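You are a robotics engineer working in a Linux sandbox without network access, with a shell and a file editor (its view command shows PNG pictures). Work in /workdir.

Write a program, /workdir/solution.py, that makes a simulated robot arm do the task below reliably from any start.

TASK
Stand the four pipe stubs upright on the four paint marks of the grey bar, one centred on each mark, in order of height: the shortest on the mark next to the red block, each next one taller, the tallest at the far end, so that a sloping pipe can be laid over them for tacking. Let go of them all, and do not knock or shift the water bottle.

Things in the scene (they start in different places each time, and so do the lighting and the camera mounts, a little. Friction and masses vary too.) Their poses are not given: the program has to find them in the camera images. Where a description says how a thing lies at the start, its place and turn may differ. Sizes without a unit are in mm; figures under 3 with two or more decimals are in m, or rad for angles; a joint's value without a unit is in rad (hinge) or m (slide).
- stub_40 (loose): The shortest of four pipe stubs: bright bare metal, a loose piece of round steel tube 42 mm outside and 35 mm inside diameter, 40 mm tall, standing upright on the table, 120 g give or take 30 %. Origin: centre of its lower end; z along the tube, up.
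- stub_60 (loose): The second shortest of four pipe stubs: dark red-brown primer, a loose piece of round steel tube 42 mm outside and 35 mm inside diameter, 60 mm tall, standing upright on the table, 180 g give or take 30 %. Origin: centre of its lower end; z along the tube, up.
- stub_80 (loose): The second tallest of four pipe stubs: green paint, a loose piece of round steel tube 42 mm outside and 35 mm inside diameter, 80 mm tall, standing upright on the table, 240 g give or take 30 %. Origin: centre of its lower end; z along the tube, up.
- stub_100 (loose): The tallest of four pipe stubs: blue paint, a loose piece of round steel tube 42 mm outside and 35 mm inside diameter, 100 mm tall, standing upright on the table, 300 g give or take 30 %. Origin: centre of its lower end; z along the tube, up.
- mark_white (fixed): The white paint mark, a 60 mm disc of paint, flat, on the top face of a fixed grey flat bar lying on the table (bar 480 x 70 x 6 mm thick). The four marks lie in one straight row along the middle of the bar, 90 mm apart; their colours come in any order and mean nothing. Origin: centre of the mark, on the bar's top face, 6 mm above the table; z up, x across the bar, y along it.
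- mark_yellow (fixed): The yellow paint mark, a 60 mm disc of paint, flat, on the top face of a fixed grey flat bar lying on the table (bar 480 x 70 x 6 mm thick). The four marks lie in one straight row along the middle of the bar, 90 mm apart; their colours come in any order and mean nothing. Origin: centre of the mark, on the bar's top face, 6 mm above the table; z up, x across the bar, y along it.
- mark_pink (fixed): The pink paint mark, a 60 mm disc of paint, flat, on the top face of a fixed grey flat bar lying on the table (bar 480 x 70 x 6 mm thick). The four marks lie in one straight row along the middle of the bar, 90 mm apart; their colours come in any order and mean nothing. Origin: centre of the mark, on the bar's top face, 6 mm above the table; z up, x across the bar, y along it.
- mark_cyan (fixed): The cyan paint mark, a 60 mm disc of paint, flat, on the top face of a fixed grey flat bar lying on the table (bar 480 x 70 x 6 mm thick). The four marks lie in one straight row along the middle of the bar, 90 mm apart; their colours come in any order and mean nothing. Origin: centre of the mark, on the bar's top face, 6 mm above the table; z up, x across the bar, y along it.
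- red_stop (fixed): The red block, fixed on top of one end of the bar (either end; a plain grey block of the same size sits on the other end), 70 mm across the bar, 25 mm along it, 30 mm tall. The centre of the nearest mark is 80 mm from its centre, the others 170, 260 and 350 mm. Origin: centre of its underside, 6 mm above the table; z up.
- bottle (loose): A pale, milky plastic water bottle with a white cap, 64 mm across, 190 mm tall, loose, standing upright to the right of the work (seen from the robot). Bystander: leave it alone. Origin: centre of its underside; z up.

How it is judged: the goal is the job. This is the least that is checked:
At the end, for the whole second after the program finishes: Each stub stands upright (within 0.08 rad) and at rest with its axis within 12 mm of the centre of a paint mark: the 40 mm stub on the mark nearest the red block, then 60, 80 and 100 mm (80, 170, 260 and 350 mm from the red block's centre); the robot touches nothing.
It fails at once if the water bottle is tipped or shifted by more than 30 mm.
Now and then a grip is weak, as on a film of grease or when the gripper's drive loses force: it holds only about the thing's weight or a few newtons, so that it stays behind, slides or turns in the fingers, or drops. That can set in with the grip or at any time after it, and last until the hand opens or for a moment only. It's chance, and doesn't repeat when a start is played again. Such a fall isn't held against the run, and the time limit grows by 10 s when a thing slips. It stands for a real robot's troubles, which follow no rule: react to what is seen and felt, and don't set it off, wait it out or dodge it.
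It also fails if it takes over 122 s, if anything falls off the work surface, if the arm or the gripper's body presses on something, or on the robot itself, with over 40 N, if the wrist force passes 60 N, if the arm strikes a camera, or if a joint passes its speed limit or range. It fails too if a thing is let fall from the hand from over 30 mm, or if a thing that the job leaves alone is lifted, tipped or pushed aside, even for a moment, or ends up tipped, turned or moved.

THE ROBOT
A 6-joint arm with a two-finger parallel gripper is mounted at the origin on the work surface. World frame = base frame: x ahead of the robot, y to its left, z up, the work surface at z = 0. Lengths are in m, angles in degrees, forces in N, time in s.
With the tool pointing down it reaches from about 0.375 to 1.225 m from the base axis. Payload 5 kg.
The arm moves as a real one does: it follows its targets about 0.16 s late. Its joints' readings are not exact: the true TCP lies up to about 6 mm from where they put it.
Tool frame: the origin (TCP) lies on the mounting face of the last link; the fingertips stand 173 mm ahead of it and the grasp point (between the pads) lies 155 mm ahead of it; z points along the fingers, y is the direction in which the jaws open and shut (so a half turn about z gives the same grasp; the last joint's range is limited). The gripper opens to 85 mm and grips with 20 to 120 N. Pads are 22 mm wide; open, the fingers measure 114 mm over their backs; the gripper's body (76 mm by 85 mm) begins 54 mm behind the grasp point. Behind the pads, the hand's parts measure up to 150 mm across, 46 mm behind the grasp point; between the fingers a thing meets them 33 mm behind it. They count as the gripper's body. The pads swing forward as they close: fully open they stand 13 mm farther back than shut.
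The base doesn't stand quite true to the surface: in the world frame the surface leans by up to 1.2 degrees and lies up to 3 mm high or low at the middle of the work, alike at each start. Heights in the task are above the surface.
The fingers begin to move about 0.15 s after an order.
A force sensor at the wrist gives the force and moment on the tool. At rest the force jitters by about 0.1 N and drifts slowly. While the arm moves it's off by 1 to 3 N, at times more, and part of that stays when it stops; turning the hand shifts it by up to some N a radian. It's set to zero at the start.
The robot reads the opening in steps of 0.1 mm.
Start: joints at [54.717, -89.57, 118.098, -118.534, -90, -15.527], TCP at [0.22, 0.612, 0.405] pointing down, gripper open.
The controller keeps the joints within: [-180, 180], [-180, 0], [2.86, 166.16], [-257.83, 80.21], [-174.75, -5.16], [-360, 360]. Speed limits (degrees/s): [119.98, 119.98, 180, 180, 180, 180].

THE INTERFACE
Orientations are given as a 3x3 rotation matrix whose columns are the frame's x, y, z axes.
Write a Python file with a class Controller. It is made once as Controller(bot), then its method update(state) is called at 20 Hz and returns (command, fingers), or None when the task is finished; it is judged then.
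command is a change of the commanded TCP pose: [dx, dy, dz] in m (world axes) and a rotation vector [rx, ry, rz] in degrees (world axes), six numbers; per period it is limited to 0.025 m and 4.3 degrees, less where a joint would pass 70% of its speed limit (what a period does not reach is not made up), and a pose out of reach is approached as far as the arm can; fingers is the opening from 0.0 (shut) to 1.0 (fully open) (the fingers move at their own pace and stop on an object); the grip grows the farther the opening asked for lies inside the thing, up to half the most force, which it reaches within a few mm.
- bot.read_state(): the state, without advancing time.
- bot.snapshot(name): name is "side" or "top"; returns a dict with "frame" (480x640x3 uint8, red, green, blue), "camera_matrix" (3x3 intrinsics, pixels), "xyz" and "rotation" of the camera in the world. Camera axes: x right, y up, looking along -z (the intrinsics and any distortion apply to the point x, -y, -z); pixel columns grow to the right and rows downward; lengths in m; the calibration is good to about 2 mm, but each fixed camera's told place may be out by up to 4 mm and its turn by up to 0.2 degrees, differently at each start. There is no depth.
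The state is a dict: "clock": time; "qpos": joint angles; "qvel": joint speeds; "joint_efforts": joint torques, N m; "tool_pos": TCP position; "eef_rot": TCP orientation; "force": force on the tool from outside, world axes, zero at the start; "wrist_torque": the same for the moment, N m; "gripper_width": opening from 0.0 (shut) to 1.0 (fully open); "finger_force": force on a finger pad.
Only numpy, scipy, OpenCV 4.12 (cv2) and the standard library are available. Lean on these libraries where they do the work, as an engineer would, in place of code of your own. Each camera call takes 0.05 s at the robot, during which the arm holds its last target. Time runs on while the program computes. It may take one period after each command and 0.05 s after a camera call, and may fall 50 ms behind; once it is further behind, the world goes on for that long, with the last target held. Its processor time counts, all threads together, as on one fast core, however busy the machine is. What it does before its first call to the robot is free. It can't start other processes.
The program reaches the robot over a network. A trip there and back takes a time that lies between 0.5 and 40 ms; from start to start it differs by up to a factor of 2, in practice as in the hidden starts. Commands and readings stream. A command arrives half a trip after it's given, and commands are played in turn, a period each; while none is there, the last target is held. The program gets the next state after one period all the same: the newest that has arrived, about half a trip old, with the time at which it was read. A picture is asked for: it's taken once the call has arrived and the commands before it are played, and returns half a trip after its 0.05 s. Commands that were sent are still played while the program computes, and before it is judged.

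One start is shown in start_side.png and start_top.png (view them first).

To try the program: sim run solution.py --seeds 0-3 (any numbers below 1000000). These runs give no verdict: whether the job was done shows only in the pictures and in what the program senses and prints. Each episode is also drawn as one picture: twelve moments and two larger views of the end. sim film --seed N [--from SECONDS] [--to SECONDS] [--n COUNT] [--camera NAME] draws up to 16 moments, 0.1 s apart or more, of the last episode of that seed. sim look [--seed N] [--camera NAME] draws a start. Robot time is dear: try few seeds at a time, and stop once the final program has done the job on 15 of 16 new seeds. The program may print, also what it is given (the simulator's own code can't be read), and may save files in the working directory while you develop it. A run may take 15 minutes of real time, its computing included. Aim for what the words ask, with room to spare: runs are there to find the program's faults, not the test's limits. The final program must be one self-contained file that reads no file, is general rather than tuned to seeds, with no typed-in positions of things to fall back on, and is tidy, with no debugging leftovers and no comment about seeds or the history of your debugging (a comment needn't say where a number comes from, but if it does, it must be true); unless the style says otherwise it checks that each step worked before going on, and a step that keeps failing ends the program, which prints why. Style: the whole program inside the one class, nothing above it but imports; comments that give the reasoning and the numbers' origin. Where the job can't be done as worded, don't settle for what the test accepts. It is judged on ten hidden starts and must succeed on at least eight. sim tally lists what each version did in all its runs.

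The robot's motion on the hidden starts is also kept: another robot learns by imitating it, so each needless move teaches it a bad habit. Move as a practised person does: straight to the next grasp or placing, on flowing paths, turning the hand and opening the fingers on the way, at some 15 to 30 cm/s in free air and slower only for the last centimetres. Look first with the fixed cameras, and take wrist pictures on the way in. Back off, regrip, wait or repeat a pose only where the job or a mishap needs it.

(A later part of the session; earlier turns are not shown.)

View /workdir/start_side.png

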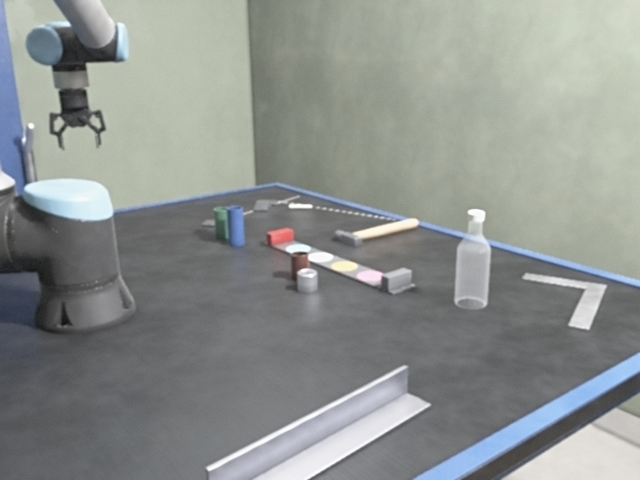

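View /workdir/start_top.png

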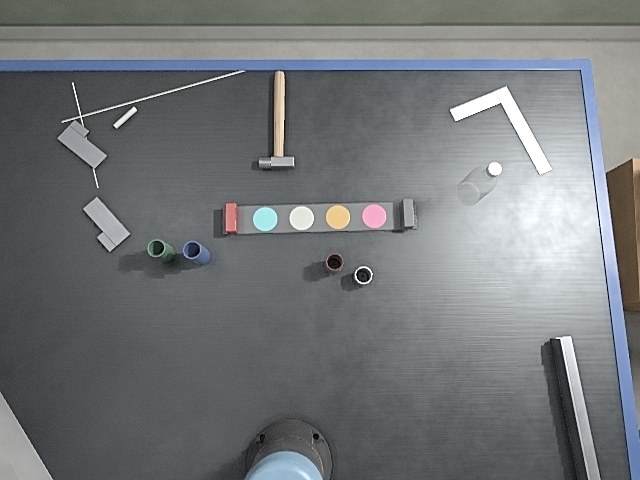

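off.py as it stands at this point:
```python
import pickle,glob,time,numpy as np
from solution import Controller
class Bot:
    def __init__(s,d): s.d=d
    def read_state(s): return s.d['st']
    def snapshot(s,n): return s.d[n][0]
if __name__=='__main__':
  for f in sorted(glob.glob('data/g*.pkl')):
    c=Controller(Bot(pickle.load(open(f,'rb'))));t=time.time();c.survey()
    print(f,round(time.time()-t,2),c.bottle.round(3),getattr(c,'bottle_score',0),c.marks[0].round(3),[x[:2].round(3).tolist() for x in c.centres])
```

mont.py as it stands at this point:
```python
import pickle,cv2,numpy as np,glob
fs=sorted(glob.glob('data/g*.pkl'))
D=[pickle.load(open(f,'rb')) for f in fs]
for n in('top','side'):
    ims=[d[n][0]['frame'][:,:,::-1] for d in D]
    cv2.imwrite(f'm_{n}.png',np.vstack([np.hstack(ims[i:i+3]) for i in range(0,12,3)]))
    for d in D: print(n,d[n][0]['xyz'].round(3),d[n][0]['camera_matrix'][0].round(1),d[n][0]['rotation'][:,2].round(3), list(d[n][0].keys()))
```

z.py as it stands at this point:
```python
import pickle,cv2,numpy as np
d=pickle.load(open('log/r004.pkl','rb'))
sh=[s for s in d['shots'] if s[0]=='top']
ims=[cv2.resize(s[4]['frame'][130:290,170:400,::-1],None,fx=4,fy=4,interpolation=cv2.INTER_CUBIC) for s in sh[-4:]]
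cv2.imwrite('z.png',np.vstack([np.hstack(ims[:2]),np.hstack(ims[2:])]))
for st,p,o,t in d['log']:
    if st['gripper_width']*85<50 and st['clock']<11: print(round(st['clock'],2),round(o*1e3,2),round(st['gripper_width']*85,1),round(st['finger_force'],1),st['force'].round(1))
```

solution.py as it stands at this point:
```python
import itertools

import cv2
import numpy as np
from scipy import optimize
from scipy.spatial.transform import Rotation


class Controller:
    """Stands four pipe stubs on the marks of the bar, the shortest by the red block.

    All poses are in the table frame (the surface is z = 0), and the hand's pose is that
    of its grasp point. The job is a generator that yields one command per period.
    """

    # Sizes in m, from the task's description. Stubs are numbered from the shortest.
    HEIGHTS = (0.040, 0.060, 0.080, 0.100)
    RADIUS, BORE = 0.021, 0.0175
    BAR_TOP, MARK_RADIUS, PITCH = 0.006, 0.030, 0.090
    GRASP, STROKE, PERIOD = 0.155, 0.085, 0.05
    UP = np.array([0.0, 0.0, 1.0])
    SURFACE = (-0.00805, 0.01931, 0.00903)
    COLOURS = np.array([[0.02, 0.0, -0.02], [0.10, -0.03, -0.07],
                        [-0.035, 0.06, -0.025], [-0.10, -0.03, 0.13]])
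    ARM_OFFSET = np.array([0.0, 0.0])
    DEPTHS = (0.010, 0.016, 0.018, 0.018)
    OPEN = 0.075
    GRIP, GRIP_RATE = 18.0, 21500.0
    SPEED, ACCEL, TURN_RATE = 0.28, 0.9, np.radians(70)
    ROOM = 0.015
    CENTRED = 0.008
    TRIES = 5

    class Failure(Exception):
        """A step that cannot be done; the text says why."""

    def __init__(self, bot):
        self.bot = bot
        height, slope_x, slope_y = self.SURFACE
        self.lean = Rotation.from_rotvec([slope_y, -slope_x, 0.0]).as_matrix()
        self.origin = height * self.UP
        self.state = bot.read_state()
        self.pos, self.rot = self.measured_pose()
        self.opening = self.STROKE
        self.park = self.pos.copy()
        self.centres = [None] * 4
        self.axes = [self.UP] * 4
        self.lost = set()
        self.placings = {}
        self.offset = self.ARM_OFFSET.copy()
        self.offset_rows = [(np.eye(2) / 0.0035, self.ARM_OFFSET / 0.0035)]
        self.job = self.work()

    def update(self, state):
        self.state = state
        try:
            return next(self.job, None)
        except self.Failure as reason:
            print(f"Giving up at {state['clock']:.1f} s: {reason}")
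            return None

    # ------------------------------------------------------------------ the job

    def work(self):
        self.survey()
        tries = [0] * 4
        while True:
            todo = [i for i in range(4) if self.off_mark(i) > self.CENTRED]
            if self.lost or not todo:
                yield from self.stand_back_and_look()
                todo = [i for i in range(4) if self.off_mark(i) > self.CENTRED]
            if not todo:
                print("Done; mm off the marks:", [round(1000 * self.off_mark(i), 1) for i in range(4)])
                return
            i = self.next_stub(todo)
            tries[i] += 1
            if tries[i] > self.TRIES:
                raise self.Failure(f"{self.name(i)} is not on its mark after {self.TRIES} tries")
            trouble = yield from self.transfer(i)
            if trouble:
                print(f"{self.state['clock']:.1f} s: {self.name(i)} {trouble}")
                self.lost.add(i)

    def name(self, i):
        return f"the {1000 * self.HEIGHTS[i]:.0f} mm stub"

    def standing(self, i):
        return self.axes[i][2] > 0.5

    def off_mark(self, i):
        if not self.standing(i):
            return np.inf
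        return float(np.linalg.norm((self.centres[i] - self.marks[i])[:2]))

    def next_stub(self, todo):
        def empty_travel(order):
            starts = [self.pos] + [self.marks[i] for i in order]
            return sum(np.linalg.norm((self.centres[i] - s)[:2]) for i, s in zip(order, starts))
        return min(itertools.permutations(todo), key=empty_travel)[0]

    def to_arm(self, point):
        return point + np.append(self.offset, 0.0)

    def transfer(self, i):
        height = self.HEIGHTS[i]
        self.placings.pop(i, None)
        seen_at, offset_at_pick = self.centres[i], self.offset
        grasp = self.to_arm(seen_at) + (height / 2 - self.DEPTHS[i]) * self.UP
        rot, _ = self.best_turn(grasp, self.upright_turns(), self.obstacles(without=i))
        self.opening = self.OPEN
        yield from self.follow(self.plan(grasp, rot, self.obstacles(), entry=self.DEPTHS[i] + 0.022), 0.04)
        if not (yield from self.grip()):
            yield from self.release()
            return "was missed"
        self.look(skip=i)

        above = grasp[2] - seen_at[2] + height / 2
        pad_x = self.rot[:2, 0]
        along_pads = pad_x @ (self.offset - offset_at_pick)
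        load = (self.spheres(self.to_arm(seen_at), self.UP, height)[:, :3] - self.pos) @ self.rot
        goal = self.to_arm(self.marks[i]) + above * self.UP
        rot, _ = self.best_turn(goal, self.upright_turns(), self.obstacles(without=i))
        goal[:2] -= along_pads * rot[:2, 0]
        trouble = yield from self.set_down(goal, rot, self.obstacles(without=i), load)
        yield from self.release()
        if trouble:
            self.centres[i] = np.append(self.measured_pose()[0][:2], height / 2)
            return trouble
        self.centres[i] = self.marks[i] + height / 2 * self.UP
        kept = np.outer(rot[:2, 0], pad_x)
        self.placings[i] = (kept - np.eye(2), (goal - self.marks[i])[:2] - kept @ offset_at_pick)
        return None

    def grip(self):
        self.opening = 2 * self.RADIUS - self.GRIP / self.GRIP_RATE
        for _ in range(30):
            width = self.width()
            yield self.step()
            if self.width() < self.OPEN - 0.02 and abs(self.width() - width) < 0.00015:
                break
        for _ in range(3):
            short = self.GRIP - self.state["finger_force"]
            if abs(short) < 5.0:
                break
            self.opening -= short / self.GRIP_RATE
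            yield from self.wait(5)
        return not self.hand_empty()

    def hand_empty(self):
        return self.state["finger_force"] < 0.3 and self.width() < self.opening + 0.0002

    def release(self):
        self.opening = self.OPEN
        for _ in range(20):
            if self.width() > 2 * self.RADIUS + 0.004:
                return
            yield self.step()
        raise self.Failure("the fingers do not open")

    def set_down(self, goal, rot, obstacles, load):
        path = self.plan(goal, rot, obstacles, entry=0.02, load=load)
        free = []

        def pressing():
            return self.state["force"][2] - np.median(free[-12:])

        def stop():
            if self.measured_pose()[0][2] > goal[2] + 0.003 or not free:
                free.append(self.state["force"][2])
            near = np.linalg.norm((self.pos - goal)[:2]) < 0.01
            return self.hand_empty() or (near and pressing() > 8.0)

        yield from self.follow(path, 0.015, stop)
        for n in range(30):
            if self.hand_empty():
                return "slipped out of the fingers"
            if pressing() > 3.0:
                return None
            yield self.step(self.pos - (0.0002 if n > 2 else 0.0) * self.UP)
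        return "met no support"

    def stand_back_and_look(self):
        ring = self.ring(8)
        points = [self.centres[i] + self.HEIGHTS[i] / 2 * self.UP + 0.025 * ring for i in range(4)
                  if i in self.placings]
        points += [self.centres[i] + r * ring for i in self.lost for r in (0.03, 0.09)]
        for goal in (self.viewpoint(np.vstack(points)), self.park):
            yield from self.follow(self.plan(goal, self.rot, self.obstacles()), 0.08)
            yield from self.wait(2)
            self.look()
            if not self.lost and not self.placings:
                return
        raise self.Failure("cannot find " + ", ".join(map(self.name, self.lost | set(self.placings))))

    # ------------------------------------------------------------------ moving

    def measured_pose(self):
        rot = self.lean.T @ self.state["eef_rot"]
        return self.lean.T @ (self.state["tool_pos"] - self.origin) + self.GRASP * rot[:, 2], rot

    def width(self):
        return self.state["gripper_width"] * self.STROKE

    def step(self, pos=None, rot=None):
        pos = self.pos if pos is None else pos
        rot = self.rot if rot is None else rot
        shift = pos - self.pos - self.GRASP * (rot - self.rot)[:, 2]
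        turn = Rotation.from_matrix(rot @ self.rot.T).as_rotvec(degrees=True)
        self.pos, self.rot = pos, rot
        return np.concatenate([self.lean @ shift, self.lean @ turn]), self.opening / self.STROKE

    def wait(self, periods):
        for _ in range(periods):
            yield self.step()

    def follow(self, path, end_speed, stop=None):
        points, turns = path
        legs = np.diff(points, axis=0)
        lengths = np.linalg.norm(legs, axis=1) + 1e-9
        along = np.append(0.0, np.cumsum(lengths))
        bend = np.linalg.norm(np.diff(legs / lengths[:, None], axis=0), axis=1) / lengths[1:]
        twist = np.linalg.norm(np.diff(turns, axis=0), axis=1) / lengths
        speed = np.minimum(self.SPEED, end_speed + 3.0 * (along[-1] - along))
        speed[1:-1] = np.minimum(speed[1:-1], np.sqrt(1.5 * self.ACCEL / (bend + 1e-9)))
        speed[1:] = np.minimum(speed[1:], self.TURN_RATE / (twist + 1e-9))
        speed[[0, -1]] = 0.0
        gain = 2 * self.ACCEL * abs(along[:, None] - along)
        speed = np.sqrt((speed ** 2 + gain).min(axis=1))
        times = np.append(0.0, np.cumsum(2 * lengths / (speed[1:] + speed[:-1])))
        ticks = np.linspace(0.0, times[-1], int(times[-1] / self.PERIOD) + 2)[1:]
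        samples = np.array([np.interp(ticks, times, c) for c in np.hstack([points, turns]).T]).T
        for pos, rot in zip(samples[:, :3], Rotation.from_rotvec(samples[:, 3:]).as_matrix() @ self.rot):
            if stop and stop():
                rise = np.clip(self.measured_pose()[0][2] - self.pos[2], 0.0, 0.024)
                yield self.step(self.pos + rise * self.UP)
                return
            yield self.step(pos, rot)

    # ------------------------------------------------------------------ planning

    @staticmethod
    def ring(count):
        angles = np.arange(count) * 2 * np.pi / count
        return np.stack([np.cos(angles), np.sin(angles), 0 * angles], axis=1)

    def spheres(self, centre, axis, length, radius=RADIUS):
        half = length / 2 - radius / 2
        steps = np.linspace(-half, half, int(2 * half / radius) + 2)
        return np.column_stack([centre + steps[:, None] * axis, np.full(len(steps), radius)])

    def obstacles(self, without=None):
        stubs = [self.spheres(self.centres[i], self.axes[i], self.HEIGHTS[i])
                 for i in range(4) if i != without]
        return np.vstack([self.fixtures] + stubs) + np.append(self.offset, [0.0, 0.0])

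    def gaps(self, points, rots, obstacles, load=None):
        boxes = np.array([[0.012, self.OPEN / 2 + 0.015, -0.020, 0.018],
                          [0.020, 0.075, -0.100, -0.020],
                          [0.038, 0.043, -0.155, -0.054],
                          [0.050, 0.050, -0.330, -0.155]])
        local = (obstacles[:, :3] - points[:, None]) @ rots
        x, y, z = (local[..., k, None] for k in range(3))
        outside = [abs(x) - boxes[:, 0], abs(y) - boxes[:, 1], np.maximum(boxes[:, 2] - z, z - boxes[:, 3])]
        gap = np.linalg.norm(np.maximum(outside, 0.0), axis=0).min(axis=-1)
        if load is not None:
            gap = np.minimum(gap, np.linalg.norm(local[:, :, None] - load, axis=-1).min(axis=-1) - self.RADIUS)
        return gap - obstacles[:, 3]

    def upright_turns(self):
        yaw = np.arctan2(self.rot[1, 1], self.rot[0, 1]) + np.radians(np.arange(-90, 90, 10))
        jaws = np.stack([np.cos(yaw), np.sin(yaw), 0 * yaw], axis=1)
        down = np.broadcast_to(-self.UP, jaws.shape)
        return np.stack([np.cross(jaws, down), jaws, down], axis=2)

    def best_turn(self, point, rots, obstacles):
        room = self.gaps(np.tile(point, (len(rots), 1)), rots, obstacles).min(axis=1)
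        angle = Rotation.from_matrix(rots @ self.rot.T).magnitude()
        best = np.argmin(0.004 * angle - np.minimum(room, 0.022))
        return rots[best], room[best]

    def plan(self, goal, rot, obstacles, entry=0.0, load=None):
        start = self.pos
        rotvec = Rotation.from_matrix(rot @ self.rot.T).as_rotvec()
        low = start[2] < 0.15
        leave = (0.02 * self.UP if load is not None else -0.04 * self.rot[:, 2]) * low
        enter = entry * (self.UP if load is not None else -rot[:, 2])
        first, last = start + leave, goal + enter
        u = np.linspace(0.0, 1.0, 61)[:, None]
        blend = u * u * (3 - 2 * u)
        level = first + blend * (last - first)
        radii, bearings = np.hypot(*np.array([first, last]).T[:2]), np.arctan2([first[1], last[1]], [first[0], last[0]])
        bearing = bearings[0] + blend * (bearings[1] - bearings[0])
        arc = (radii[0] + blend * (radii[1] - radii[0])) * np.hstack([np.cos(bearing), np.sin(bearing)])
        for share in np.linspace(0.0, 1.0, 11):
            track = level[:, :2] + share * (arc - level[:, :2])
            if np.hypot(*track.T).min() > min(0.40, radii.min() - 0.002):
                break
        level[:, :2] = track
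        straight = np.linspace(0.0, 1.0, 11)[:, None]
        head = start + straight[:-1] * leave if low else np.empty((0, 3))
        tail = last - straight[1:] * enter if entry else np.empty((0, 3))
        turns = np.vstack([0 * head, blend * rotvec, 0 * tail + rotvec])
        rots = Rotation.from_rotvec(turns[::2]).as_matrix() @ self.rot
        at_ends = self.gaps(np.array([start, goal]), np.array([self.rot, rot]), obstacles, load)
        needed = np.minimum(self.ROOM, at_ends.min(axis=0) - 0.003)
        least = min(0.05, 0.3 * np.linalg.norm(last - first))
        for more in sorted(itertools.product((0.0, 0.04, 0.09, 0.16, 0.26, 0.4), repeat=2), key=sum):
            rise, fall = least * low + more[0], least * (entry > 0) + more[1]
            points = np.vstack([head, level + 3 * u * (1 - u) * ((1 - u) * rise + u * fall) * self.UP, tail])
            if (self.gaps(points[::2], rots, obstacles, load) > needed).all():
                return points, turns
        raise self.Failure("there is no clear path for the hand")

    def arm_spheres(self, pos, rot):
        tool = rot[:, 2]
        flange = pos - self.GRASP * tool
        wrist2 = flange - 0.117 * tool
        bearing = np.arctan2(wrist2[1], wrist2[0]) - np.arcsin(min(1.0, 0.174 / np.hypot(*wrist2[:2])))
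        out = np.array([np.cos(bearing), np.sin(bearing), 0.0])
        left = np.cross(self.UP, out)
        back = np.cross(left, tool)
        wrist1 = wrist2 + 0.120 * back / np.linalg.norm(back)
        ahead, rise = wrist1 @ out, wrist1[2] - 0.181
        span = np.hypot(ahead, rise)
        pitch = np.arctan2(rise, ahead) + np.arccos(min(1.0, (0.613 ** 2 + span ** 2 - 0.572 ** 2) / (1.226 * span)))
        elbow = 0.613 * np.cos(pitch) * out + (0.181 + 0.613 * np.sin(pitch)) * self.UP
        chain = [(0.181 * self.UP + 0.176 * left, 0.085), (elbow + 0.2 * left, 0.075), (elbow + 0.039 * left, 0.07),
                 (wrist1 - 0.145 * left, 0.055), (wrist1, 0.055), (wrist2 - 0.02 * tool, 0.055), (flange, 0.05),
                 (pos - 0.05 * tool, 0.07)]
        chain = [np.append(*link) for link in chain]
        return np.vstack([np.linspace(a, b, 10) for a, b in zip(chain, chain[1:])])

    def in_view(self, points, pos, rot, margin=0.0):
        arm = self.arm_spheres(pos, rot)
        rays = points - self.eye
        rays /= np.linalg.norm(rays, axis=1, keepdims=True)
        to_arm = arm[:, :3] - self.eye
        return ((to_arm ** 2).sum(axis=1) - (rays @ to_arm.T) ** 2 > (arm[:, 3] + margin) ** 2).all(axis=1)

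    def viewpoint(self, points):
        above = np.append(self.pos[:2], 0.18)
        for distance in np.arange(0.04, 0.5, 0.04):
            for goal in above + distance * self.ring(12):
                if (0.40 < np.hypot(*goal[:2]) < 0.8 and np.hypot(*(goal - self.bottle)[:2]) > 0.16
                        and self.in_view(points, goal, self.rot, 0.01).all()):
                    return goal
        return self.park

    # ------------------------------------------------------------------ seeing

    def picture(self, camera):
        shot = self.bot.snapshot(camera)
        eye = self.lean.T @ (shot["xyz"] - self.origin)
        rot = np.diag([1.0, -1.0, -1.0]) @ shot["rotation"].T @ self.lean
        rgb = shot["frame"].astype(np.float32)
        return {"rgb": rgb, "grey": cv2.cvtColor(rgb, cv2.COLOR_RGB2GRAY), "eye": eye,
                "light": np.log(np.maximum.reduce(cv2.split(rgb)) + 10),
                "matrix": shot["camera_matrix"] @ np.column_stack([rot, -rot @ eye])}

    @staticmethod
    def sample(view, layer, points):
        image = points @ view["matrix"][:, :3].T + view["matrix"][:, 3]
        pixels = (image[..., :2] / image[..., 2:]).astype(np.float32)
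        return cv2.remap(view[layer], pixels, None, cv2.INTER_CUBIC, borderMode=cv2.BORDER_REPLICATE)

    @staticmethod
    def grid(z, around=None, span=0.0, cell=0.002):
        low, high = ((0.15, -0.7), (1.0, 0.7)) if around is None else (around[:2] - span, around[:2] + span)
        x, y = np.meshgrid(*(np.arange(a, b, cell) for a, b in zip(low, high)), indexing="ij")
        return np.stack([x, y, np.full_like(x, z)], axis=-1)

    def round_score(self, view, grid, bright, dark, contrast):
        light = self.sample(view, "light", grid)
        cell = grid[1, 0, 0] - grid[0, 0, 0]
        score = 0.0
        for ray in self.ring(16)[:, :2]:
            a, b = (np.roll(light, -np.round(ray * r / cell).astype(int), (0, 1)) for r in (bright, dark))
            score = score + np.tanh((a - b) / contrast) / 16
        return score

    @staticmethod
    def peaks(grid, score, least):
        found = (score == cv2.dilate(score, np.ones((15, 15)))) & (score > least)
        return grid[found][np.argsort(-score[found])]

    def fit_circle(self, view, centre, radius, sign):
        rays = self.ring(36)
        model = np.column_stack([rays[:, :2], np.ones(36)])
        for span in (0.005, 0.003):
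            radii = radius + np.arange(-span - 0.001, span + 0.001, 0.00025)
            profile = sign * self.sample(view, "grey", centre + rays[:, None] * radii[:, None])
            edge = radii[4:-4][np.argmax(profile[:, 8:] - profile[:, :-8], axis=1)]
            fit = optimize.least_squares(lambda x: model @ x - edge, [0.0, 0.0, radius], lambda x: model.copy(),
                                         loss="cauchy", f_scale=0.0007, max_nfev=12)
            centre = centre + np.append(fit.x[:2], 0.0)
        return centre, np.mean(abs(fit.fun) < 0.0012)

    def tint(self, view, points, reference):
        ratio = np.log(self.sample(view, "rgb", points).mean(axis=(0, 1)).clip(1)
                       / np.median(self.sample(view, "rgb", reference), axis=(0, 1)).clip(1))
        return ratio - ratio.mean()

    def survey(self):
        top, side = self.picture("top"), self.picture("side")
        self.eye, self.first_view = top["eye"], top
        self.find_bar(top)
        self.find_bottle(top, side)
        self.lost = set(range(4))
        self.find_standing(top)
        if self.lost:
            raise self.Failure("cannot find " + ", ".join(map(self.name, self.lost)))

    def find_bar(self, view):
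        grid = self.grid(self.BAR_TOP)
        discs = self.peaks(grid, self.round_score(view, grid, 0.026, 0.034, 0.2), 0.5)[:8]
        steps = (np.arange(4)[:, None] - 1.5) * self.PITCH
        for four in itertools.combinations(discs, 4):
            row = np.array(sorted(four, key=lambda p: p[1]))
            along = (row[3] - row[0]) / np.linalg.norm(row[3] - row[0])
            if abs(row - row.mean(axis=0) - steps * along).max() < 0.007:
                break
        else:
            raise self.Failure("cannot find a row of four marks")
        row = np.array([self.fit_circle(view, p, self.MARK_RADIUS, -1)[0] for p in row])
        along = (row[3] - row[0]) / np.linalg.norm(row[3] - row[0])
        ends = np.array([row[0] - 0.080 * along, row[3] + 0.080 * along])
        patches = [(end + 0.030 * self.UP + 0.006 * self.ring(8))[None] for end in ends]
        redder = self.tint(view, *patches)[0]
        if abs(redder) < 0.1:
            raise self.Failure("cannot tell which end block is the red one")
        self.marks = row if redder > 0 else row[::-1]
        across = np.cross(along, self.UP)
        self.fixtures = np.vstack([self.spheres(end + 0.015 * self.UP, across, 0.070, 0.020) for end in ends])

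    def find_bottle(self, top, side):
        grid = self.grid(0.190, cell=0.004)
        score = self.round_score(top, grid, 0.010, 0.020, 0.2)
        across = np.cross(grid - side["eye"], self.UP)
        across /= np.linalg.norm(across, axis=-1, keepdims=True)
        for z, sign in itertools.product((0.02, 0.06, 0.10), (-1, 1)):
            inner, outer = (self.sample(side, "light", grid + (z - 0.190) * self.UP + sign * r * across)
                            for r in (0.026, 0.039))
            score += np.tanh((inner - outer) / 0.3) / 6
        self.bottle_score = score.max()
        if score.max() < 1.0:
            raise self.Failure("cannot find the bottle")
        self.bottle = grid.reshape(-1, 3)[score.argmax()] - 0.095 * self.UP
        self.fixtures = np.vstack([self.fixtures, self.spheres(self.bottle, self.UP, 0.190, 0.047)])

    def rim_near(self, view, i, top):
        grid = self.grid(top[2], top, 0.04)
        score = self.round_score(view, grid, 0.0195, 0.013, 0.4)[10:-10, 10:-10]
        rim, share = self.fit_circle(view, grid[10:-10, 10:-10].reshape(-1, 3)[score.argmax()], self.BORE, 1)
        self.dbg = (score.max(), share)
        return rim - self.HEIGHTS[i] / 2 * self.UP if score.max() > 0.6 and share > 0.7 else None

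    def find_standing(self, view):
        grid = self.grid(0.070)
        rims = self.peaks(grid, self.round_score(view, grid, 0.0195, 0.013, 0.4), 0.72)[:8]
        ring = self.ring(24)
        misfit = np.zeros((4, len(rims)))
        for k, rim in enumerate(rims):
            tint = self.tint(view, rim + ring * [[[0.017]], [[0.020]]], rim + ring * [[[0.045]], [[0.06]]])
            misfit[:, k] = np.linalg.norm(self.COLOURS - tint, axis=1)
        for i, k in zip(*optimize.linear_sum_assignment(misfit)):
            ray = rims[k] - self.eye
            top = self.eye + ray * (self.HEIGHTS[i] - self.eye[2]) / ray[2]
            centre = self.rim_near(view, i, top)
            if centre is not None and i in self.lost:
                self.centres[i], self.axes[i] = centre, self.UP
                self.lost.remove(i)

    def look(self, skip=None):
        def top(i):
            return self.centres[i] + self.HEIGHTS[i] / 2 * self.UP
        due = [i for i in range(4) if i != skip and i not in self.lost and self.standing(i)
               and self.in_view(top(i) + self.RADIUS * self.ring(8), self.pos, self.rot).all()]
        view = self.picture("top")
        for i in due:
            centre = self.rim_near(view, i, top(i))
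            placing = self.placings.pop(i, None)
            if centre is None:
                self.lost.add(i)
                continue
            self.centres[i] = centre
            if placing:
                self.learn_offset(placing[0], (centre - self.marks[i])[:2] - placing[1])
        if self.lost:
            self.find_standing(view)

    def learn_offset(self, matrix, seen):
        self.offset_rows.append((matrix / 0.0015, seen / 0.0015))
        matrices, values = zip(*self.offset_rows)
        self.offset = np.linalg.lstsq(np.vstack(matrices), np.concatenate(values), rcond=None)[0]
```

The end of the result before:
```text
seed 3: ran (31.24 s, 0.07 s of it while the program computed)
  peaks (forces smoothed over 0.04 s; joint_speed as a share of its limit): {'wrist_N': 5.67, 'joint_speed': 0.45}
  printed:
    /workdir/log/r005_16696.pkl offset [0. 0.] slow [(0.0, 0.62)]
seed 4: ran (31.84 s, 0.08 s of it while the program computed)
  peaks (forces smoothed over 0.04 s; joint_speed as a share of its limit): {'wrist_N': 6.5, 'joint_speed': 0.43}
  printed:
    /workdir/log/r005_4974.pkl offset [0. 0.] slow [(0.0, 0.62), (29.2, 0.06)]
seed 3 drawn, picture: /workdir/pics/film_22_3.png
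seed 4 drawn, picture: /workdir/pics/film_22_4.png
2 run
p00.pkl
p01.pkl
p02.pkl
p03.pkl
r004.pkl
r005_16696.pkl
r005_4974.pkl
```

```bash
cd /workdir; cat > z.py <<'E'
import pickle,cv2,numpy as np,glob
ims=[]
for f in sorted(glob.glob('log/r005*')):
  d=pickle.load(open(f,'rb'))
  sh=[s for s in d['shots'] if s[0]=='top']
  ims+=[cv2.resize(s[4]['frame'][150:380,60:520,::-1],None,fx=4,fy=4,interpolation=cv2.INTER_CUBIC) for s in sh[-1:]]
  print((abs(sh[-1][4]['frame'].astype(int)-sh[-2][4]['frame']).max(2)>30).sum())
cv2.imwrite('z.png',np.vstack(ims))
E
python3 z.py
```

View /workdir/z.png

```text
186
193
```

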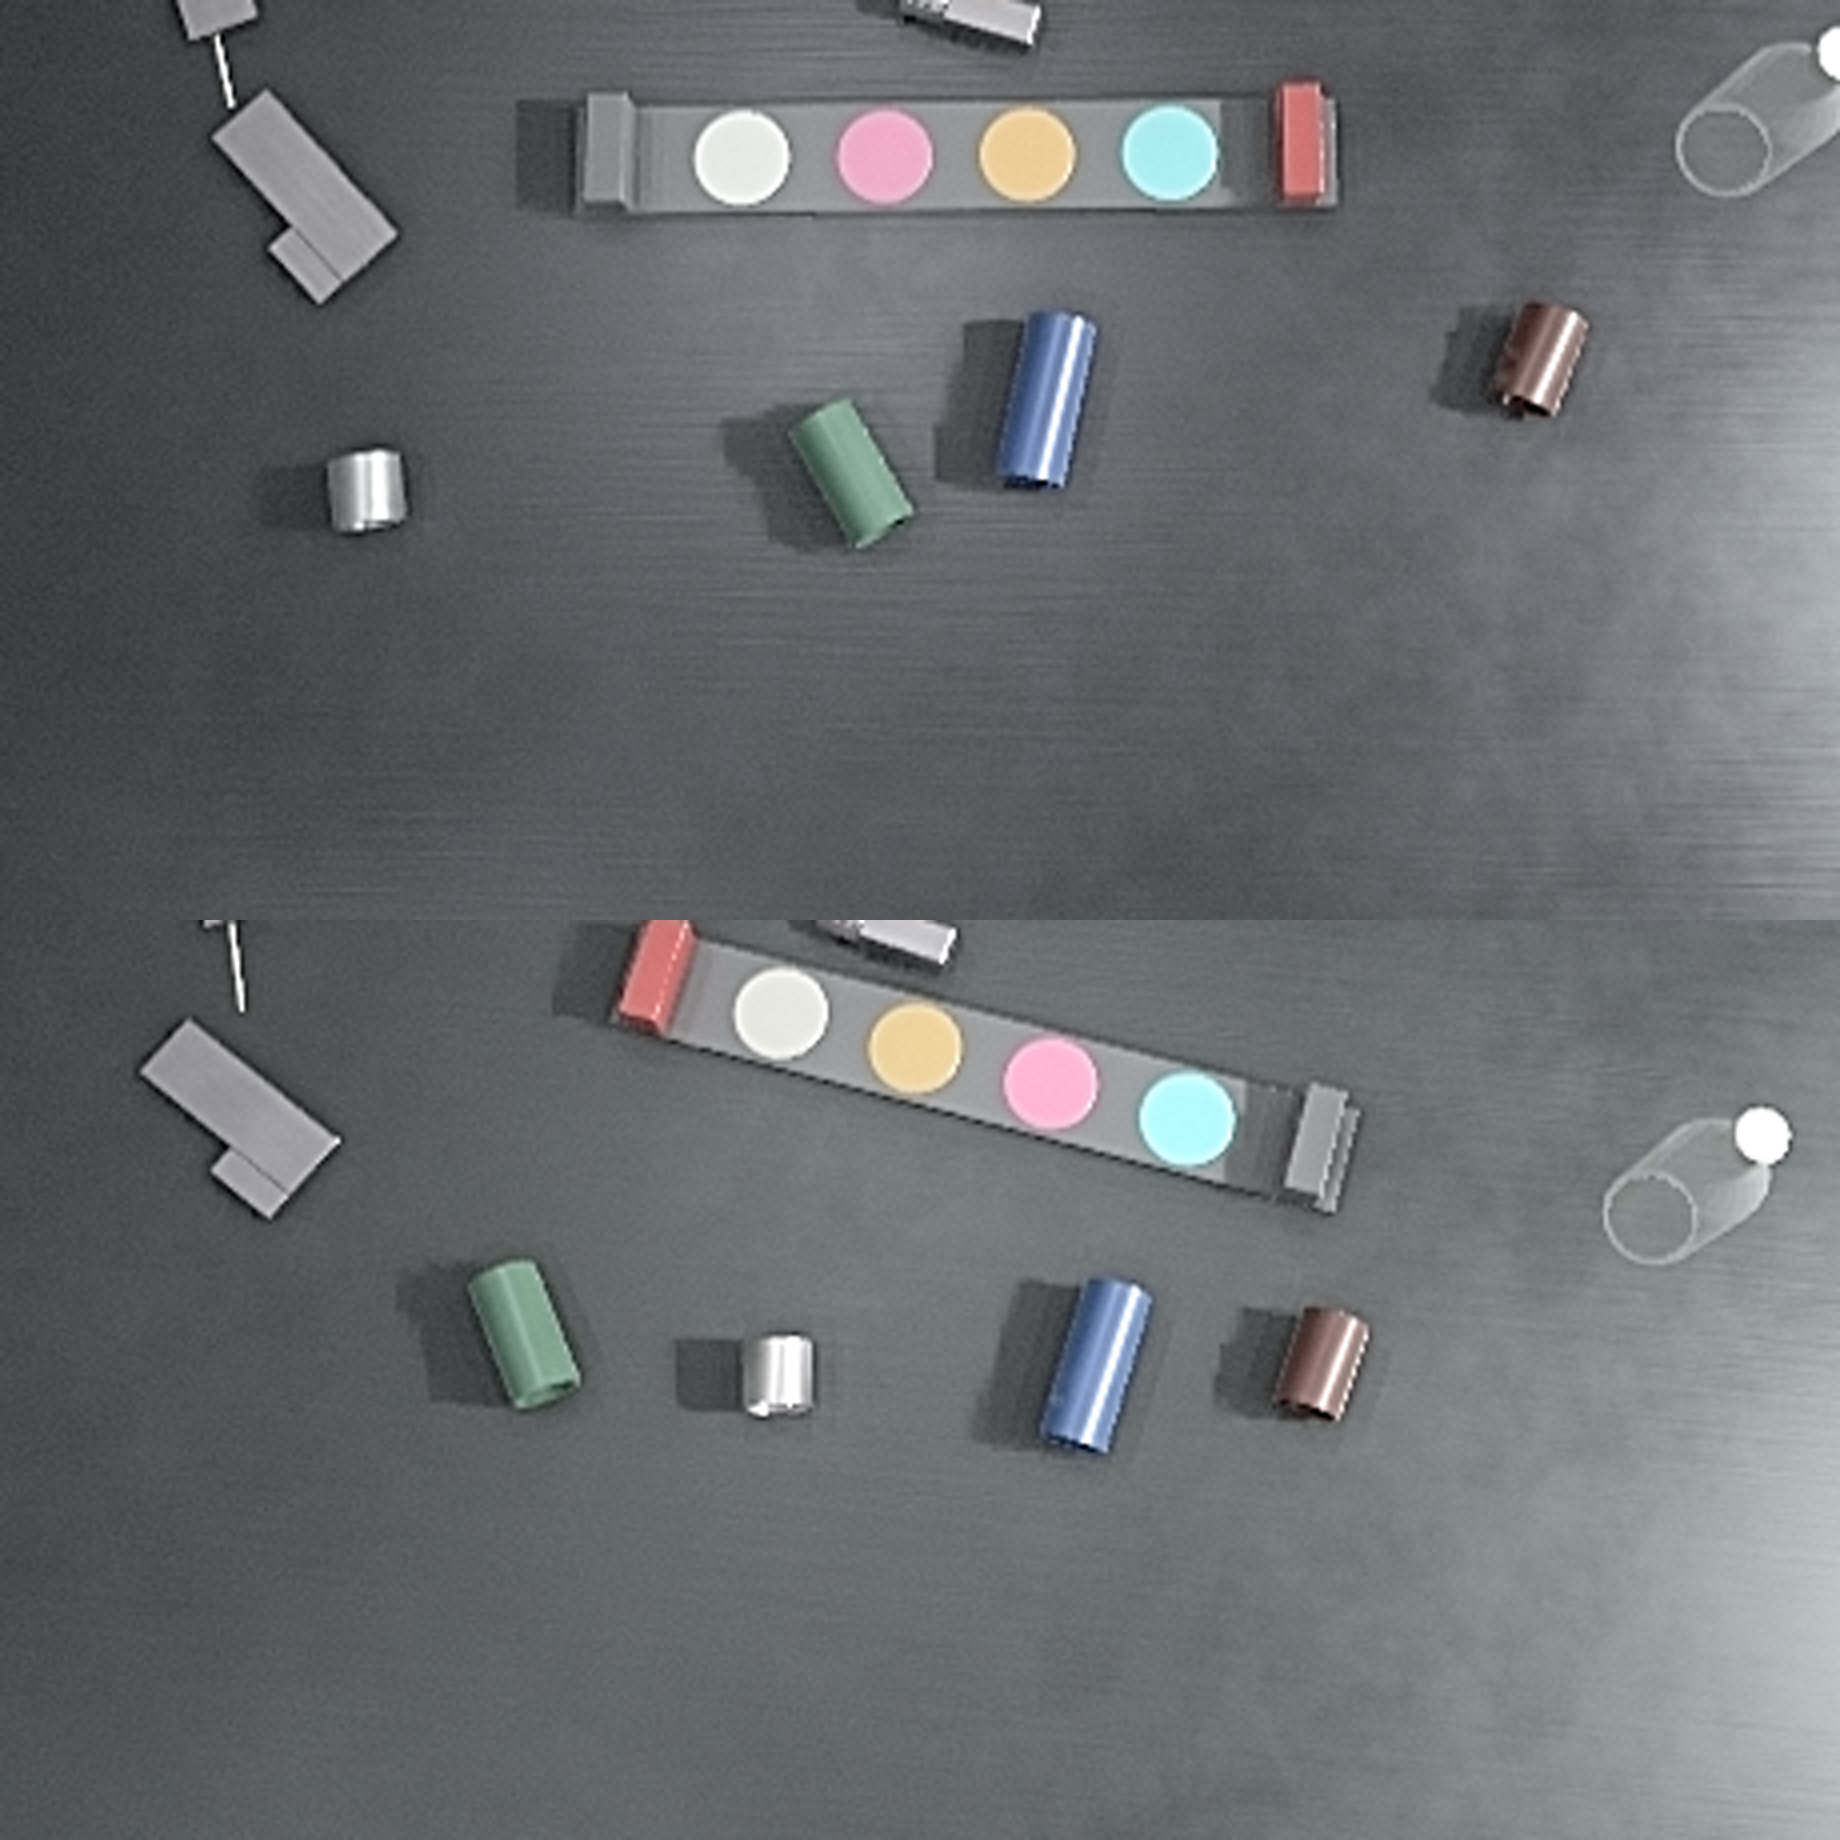

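```bash
cd /workdir; python3 - <<'E'
s=open('solution.py').read()
a=s.index('    def rim_near');b=s.index('    def learn_offset')
s=s[:a]+'''    def outline(self, i, centre, axis):
        sight = self.eye - centre
        axis = axis if axis @ sight > 0 else -axis
        side = np.cross(axis, sight)
        side /= np.linalg.norm(side)
        front = np.cross(side, axis)
        half = self.HEIGHTS[i] / 2 * axis
        cos, sin = self.ring(20).T[:2, :, None]
        spokes, round_ = cos * side + sin * front, cos * front - sin * side
        shaft = centre + np.linspace(-0.8, 0.8, 6)[:, None] * half
        lengthwise = np.tile(axis, (6, 1))
        parts = [(centre + half + self.RADIUS * spokes, round_),
                 (centre - half + self.RADIUS * spokes[1:10], round_[1:10])]
        if axis[2] > 0.5:
            parts.append((centre + half + self.BORE * spokes, round_))
            parts += [(shaft[1::3] + k * self.RADIUS * side, lengthwise[1::3]) for k in (-1, 1)]
        else:
            parts += [(shaft + self.RADIUS * spokes[k], lengthwise) for k in (0, 4, 6, 10)]
        return [np.vstack(column) for column in zip(*parts)]

    def match(self, view, i, centre, axes, span, cell):
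        shifts = self.grid(0.0, np.zeros(2), span + cell / 2, cell).reshape(-1, 3) + [cell / 2, cell / 2, 0.0]
        best = (-np.inf, centre, axes[0])
        for axis in axes:
            points, tangents = self.outline(i, centre, axis)
            du, dv = (self.project(view, points + 0.001 * tangents) - self.project(view, points)).T
            normal = 2 * np.arctan2(du, -dv)
            edges = self.sample(view, "edges", points + shifts[:, None])
            score = (edges[..., 0] * np.cos(normal) + edges[..., 1] * np.sin(normal)).mean(axis=1)
            if score.max() > best[0]:
                best = (score.max(), centre + shifts[score.argmax()], axis)
        return best

    def fit_standing(self, view, i, centre, span):
        _, centre, _ = self.match(view, i, centre, [self.UP], span, 0.002)
        return self.match(view, i, centre, [self.UP], 0.002, 0.0005)

    def fit_lying(self, view, i, centre, span):
        _, centre, axis = self.match(view, i, centre, self.ring(36)[:18], span, 0.003)
        turns = Rotation.from_rotvec(np.arange(-8, 9, 2)[:, None] * self.UP, degrees=True)
        return self.match(view, i, centre, turns.apply(axis), 0.004, 0.001)

    def find_stubs(self, view):
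        grid = self.grid(0.070)
        rims = self.peaks(grid, self.round_score(view, grid, 0.0195, 0.013, 0.4), 0.7)[:6]
        if len(rims) < 4:
            raise self.Failure(f"only {len(rims)} stubs are to be seen")
        ring = self.ring(24)
        tints = [self.tint(view, rim + ring * [[[0.017]], [[0.020]]], rim + ring * [[[0.045]], [[0.06]]])
                 for rim in rims]
        fits = [[self.fit_standing(view, i, self.at_height(rim, height) - height / 2 * self.UP, 0.004)
                 for rim in rims] for i, height in enumerate(self.HEIGHTS)]
        misfit = np.linalg.norm(self.COLOURS[:, None] - tints, axis=2) - 0.3 * np.array([[f[0] for f in r] for r in fits])
        for i, k in zip(*optimize.linear_sum_assignment(misfit)):
            self.centres[i] = fits[i][k][1]
            self.dbg = fits[i][k][0]
            if fits[i][k][0] < self.SEEN:
                raise self.Failure(f"cannot find {self.name(i)}")

    def at_height(self, point, z):
        ray = point - self.eye
        return self.eye + ray * (z - self.eye[2]) / ray[2]

    def search(self, view):
        grid = self.grid(0.03, cell=0.004)
        now, before = (np.linalg.norm(self.sample(v, "edges", grid), axis=-1) for v in (view, self.first_view))
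        fresh = np.maximum(now - cv2.dilate(before, np.ones((2, 2))), 0.0)
        others = [self.spheres(self.centres[i], self.axes[i], self.HEIGHTS[i], 0.025)
                  for i in range(4) if i not in self.lost]
        covered = np.zeros(fresh.shape, np.uint8)
        for *centre, radius in np.vstack([self.arm_spheres(self.pos, self.rot) + [0, 0, 0, 0.01]] + others):
            row, column = (self.at_height(np.array(centre), 0.03) - grid[0, 0])[:2] / 0.004
            size = radius * (self.eye[2] - 0.03) / (self.eye[2] - centre[2]) / 0.004
            cv2.circle(covered, (round(column), round(row)), round(size), 1, -1)
        spots = self.peaks(grid, cv2.GaussianBlur(fresh * (covered == 0), (0, 0), 5), 0.08)[:2 + len(self.lost)]
        finds = []
        for i in self.lost:
            for spot in list(spots) + [self.centres[i]]:
                floor = self.floor(spot)
                for score, centre, axis in (
                        self.fit_standing(view, i, self.at_height(spot, floor + self.HEIGHTS[i] / 2), 0.024),
                        self.fit_lying(view, i, self.at_height(spot, floor + self.RADIUS), 0.024)):
                    body = self.spheres(centre, axis, self.HEIGHTS[i])[:, :3]
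                    tint = self.tint(view, body[:, None] + 0.012 * self.ring(12), self.grid(0.0, centre, 0.15, 0.02))
                    likeness = np.exp(-np.linalg.norm(tint - 1.5 * self.COLOURS[i]) / 0.15)
                    self.finds.append((i, score, likeness, centre, axis))
                    if score > self.SEEN and self.in_view(body, self.pos, self.rot).all():
                        finds.append((score + 0.2 * likeness, i, centre, axis, body))
        for _, i, centre, axis, body in sorted(finds, key=lambda find: -find[0]):
            taken = [self.spheres(self.centres[k], self.axes[k], self.HEIGHTS[k])[:, :3]
                     for k in range(4) if k not in self.lost]
            if i in self.lost and all(np.linalg.norm(body[:, None] - t, axis=-1).min() > 0.03 for t in taken):
                self.centres[i], self.axes[i] = centre, axis
                self.lost.remove(i)

    def floor(self, point):
        along = (self.marks[3] - self.marks[0]) / (3 * self.PITCH)
        apart = point - self.marks.mean(axis=0)
        return self.BAR_TOP * (abs(apart @ along) < 0.24 and abs(apart @ np.cross(along, self.UP)) < 0.04)

    def look(self, skip=None):
        view = self.picture("top")
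        for i in set(range(4)) - self.lost - {skip}:
            centre, axis = self.centres[i], self.axes[i]
            if not self.in_view(self.outline(i, centre, axis)[0], self.pos, self.rot).all():
                continue
            score, centre, _ = self.match(view, i, centre, [axis], 0.014, 0.002)
            score, centre, _ = self.match(view, i, centre, [axis], 0.002, 0.0005)
            self.dbg = score
            placing = self.placings.pop(i, None)
            if score < self.SEEN:
                self.lost.add(i)
                continue
            self.centres[i] = centre
            if placing:
                self.learn_offset(placing[0], (centre - self.marks[i])[:2] - placing[1])
        return view

'''+s[b:]
s=s.replace('''        self.lost = set(range(4))
        self.find_standing(top)
        if self.lost:
            raise self.Failure("cannot find " + ", ".join(map(self.name, self.lost)))
''','''        self.find_stubs(top)
''')
s=s.replace('''            self.look()
''','''            view = self.look()
            if self.lost:
                self.search(view)
''')
a=s.index('        return {"rgb"');b=s.index('    @staticmethod\n    def grid')
s=s[:a]+'''        logs = cv2.log(rgb + 30)
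        du, dv = (cv2.Scharr(logs, -1, *order, scale=1 / 32) for order in ((1, 0), (0, 1)))
        add = np.ones((1, 3))
        a, b = cv2.transform(du * du - dv * dv, add), cv2.transform(2 * du * dv, add)
        size = cv2.magnitude(a, b)
        scale = 1 / cv2.sqrt(size * (size + self.EDGE ** 2) + 1e-12)
        return {"rgb": rgb, "grey": cv2.cvtColor(rgb, cv2.COLOR_RGB2GRAY), "edges": cv2.merge([a * scale, b * scale]),
                "light": cv2.max(cv2.max(logs[..., 0], logs[..., 1]), logs[..., 2]), "eye": eye,
                "matrix": shot["camera_matrix"] @ np.column_stack([rot, -rot @ eye])}

    @staticmethod
    def project(view, points):
        image = points @ view["matrix"][:, :3].T + view["matrix"][:, 3]
        return image[..., :2] / image[..., 2:]

    def sample(self, view, layer, points):
        return cv2.remap(view[layer], self.project(view, points).astype(np.float32), None,
                         cv2.INTER_LINEAR, borderMode=cv2.BORDER_REPLICATE)

'''+s[b:]
s=s.replace("    TRIES = 5\n","    TRIES = 5\n    EDGE, SEEN = 0.2, 0.3\n").replace("self.lost = set()\n","self.lost = set()\n        self.finds = []\n")
open('solution.py','w').write(s)
E
cat > off2.py <<'E'
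import pickle,glob,time,numpy as np,cv2,sys
from solution import Controller
from off import Bot
np.set_printoptions(suppress=True,linewidth=200)
if len(sys.argv)>1: Controller.EDGE=float(sys.argv[1])
for f in sorted(glob.glob('data/g*.pkl')):
    c=Controller(Bot(pickle.load(open(f,'rb'))));t=time.time();c.survey();t=time.time()-t
    v=c.first_view;o=[]
    for i in range(4):
        r=c.fit_circle(v,c.centres[i]+c.HEIGHTS[i]/2*c.UP,c.BORE,1)[0]
        ly=c.fit_lying(v,i,c.at_height(c.centres[i],.021),.024)[0]
        o.append(f"{c.fit_standing(v,i,c.centres[i],.004)[0]:.2f}/{ly:.2f} {((r-c.centres[i])[:2]*1e3).round(1)}")
    print(f,round(t,2),o,'empty marks',[round(float(c.fit_standing(v,i,c.marks[i]+c.HEIGHTS[i]/2*c.UP,.014)[0]),2) for i in range(4)])
for f in ['log/r004.pkl']+sorted(glob.glob('log/r005*')):
    d=pickle.load(open(f,'rb'));S=d['shots']
    c=Controller(Bot({'st':S[0][1],'top':[S[0][4]],'side':[S[1][4]]}));c.survey()
    c.bot.d['top']=[S[-1][4]];c.pos,c.rot=S[-1][2:4];t=time.time();v=c.picture('top');print('pic',time.time()-t)
    c.lost=set(range(4));t=time.time();c.search(v);print(f,time.time()-t,c.lost)
    for i in range(4):
        print(i,c.centres[i].round(3),c.axes[i].round(2),round(c.off_mark(i)*1e3,1))
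        for x in sorted([x for x in c.finds if x[0]==i],key=lambda x:-x[1])[:4]: print('      ',round(x[1],2),round(x[2],2),x[3].round(3),x[4].round(2))
E
python3 off2.py
```

```text
data/g00.pkl 0.46 ['0.77/0.31 [0.1 0.1]', '0.66/0.27 [-0.5 -0.2]', '0.66/0.23 [ 0.1 -0.8]', '0.61/0.21 [-0.1  0.5]'] empty marks [0.32, 0.3, 0.34, 0.31]
data/g01.pkl 0.37 ['0.79/0.34 [-0.1  0.1]', '0.66/0.21 [0.1 0.4]', '0.73/0.31 [-0.6 -0.9]', '0.68/0.22 [-2.4  0.1]'] empty marks [0.28, 0.26, 0.27, 0.15]
data/g02.pkl 0.36 ['0.78/0.37 [0.3 0.3]', '0.58/0.25 [ 0.6 -0.9]', '0.74/0.32 [-0.2 -0. ]', '0.73/0.25 [0.  0.2]'] empty marks [0.31, 0.3, 0.3, 0.1]
data/g03.pkl 0.4 ['0.83/0.36 [-0.4 -1.5]', '0.63/0.28 [ 0.3 -0.5]', '0.75/0.22 [-0.  -0.2]', '0.73/0.22 [0.1 0.5]'] empty marks [0.3, 0.31, 0.29, 0.27]
data/g04.pkl 0.31 ['0.81/0.33 [ 0.2 -0. ]', '0.60/0.22 [ 0.1 -0.3]', '0.74/0.29 [-0.6  0.1]', '0.73/0.21 [0.2 0.2]'] empty marks [0.32, 0.31, 0.3, 0.25]
data/g05.pkl 0.35 ['0.85/0.38 [-0.2 -0.2]', '0.75/0.28 [-0.4 -2.3]', '0.80/0.27 [0.2 0.3]', '0.80/0.30 [-0.4 -1. ]'] empty marks [0.32, 0.28, 0.32, 0.24]
data/g06.pkl 0.44 ['0.75/0.32 [ 0.6 -0.7]', '0.68/0.23 [ 0.7 -0.1]', '0.79/0.26 [ 0.1 -0. ]', '0.74/0.18 [-0.2  0.3]'] empty marks [0.28, 0.3, 0.32, 0.3]
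data/g07.pkl 0.39 ['0.83/0.38 [-0.2 -0.2]', '0.66/0.20 [0.6 0.5]', '0.79/0.25 [0.4 0.1]', '0.73/0.28 [0.5 0.5]'] empty marks [0.29, 0.32, 0.26, 0.18]
data/g08.pkl 0.51 ['0.82/0.34 [ 0.1 -0.3]', '0.66/0.27 [-0.3 -1.7]', '0.63/0.28 [0.9 0.3]', '0.79/0.25 [-0.   0.1]'] empty marks [0.32, 0.33, 0.33, 0.22]
data/g09.pkl 0.43 ['0.78/0.31 [ 0.5 -0.3]', '0.69/0.23 [-0.6  0.4]', '0.80/0.32 [-1.1 -2. ]', '0.75/0.26 [-0.   0.2]'] empty marks [0.29, 0.3, 0.31, 0.19]
data/g10.pkl 0.49 ['0.77/0.32 [0.4 0.6]', '0.61/0.28 [ 0.5 -1.4]', '0.76/0.26 [ 0.2 -0.2]', '0.71/0.18 [-0.1  0.3]'] empty marks [0.31, 0.32, 0.32, 0.25]
data/g11.pkl 0.37 ['0.81/0.38 [-0.2  0. ]', '0.59/0.30 [-1.  -0.6]', '0.71/0.23 [0.1 0.5]', '0.75/0.28 [-0.3 -1.6]'] empty marks [0.29, 0.29, 0.31, 0.23]
pic 0.013295888900756836
log/r004.pkl 1.269432783126831 set()
0 [0.647 0.166 0.026] [0. 0. 1.] 0.3
       0.63 0.96 [0.647 0.166 0.026] [0. 0. 1.]
       0.6 0.76 [ 0.614 -0.1    0.026] [0. 0. 1.]
       0.54 0.12 [ 0.624 -0.009  0.026] [0. 0. 1.]
       0.53 0.16 [0.618 0.072 0.026] [0. 0. 1.]
1 [ 0.608 -0.099  0.036] [0. 0. 1.] 177.7
       0.63 0.37 [ 0.608 -0.099  0.036] [0. 0. 1.]
       0.61 0.34 [0.641 0.162 0.036] [0. 0. 1.]
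       0.6 0.05 [ 0.619 -0.01   0.036] [0. 0. 1.]
       0.6 0.27 [0.631 0.077 0.036] [0. 0. 1.]
2 [ 0.613 -0.011  0.046] [0. 0. 1.] 1.2
       0.61 0.28 [ 0.613 -0.011  0.046] [0. 0. 1.]
       0.59 0.46 [0.636 0.161 0.046] [0. 0. 1.]
       0.58 0.44 [ 0.603 -0.099  0.046] [0. 0. 1.]
       0.49 0.06 [0.625 0.076 0.046] [0. 0. 1.]
3 [0.619 0.073 0.056] [0. 0. 1.] 173.7
       0.62 0.22 [ 0.596 -0.098  0.056] [0. 0. 1.]
       0.53 0.21 [ 0.607 -0.012  0.056] [0. 0. 1.]
       0.53 0.15 [0.629 0.153 0.056] [0. 0. 1.]
       0.51 0.03 [0.619 0.073 0.056] [0. 0. 1.]
pic 0.013407468795776367
log/r005_16696.pkl 1.2035040855407715 set()
0 [0.404 0.366 0.021] [0.98 0.17 0.  ] inf
       0.55 0.95 [0.404 0.366 0.021] [0.98 0.17 0.  ]
       0.55 0.94 [0.404 0.366 0.021] [0.98 0.21 0.  ]
       0.39 0.2 [ 0.44  -0.04   0.021] [-0.98  0.17  0.  ]
       0.34 0.45 [ 0.511 -0.35   0.021] [-0.93  0.37  0.  ]
1 [ 0.501 -0.345  0.021] [-0.93  0.37  0.  ] inf
       0.53 0.88 [ 0.501 -0.345  0.021] [-0.93  0.37  0.  ]
       0.53 0.85 [ 0.501 -0.345  0.021] [-0.93  0.37  0.  ]
       0.41 0.09 [ 0.45  -0.041  0.021] [-0.99  0.14  0.  ]
       0.36 0.35 [0.41  0.367 0.021] [0.98 0.21 0.  ]
2 [0.421 0.071 0.021] [0.85 0.53 0.  ] inf
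       0.48 0.77 [0.421 0.071 0.021] [0.85 0.53 0.  ]
       0.42 0.23 [ 0.459 -0.043  0.021] [-0.98  0.17  0.  ]
       0.39 0.24 [ 0.495 -0.341  0.021] [-0.9   0.44  0.  ]
       0.32 0.48 [0.404 0.341 0.04 ] [0. 0. 1.]
3 [ 0.47  -0.045  0.021] [-0.98  0.17  0.  ] inf
       0.6 0.62 [ 0.47  -0.045  0.021] [-0.98  0.17  0.  ]
       0.33 0.09 [ 0.52  -0.352  0.021] [-0.93  0.37  0.  ]
       0.32 0.16 [0.429 0.371 0.021] [0.98 0.21 0.  ]
       0.3 0.15 [0.403 0.34  0.05 ] [0. 0. 1.]
pic 0.01276254653930664
log/r005_4974.pkl 1.4842109680175781 set()
0 [0.44  0.104 0.021] [0.98 0.17 0.  ] inf
       0.51 0.89 [0.44  0.104 0.021] [0.98 0.17 0.  ]
       0.39 0.22 [ 0.436 -0.082  0.021] [-0.98  0.21  0.  ]
       0.37 0.37 [0.435 0.25  0.021] [0.87 0.5  0.  ]
       0.34 0.87 [0.445 0.094 0.02 ] [0. 0. 1.]
1 [ 0.48  -0.225  0.021] [-0.96  0.28  0.  ] inf
       0.54 0.87 [ 0.48  -0.225  0.021] [-0.96  0.28  0.  ]
       0.54 0.86 [ 0.48  -0.225  0.021] [-0.96  0.28  0.  ]
       0.39 0.09 [ 0.446 -0.084  0.021] [-0.98  0.21  0.  ]
       0.35 0.15 [0.443 0.256 0.021] [0.87 0.5  0.  ]
2 [0.452 0.261 0.021] [0.87 0.5  0.  ] inf
       0.55 0.8 [0.452 0.261 0.021] [0.87 0.5  0.  ]
       0.38 0.23 [ 0.489 -0.228  0.021] [-0.96  0.28  0.  ]
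       0.35 0.23 [ 0.451 -0.086  0.021] [-0.98  0.17  0.  ]
       0.25 0.81 [0.443 0.259 0.021] [0.91 0.41 0.  ]
3 [ 0.466 -0.088  0.021] [-0.98  0.21  0.  ] inf
       0.57 0.61 [ 0.466 -0.088  0.021] [-0.98  0.21  0.  ]
       0.34 0.09 [ 0.498 -0.232  0.021] [-0.95  0.31  0.  ]
       0.3 0.17 [0.443 0.257 0.021] [0.9  0.44 0.  ]
       0.24 0.67 [ 0.426 -0.081  0.05 ] [0. 0. 1.]
```

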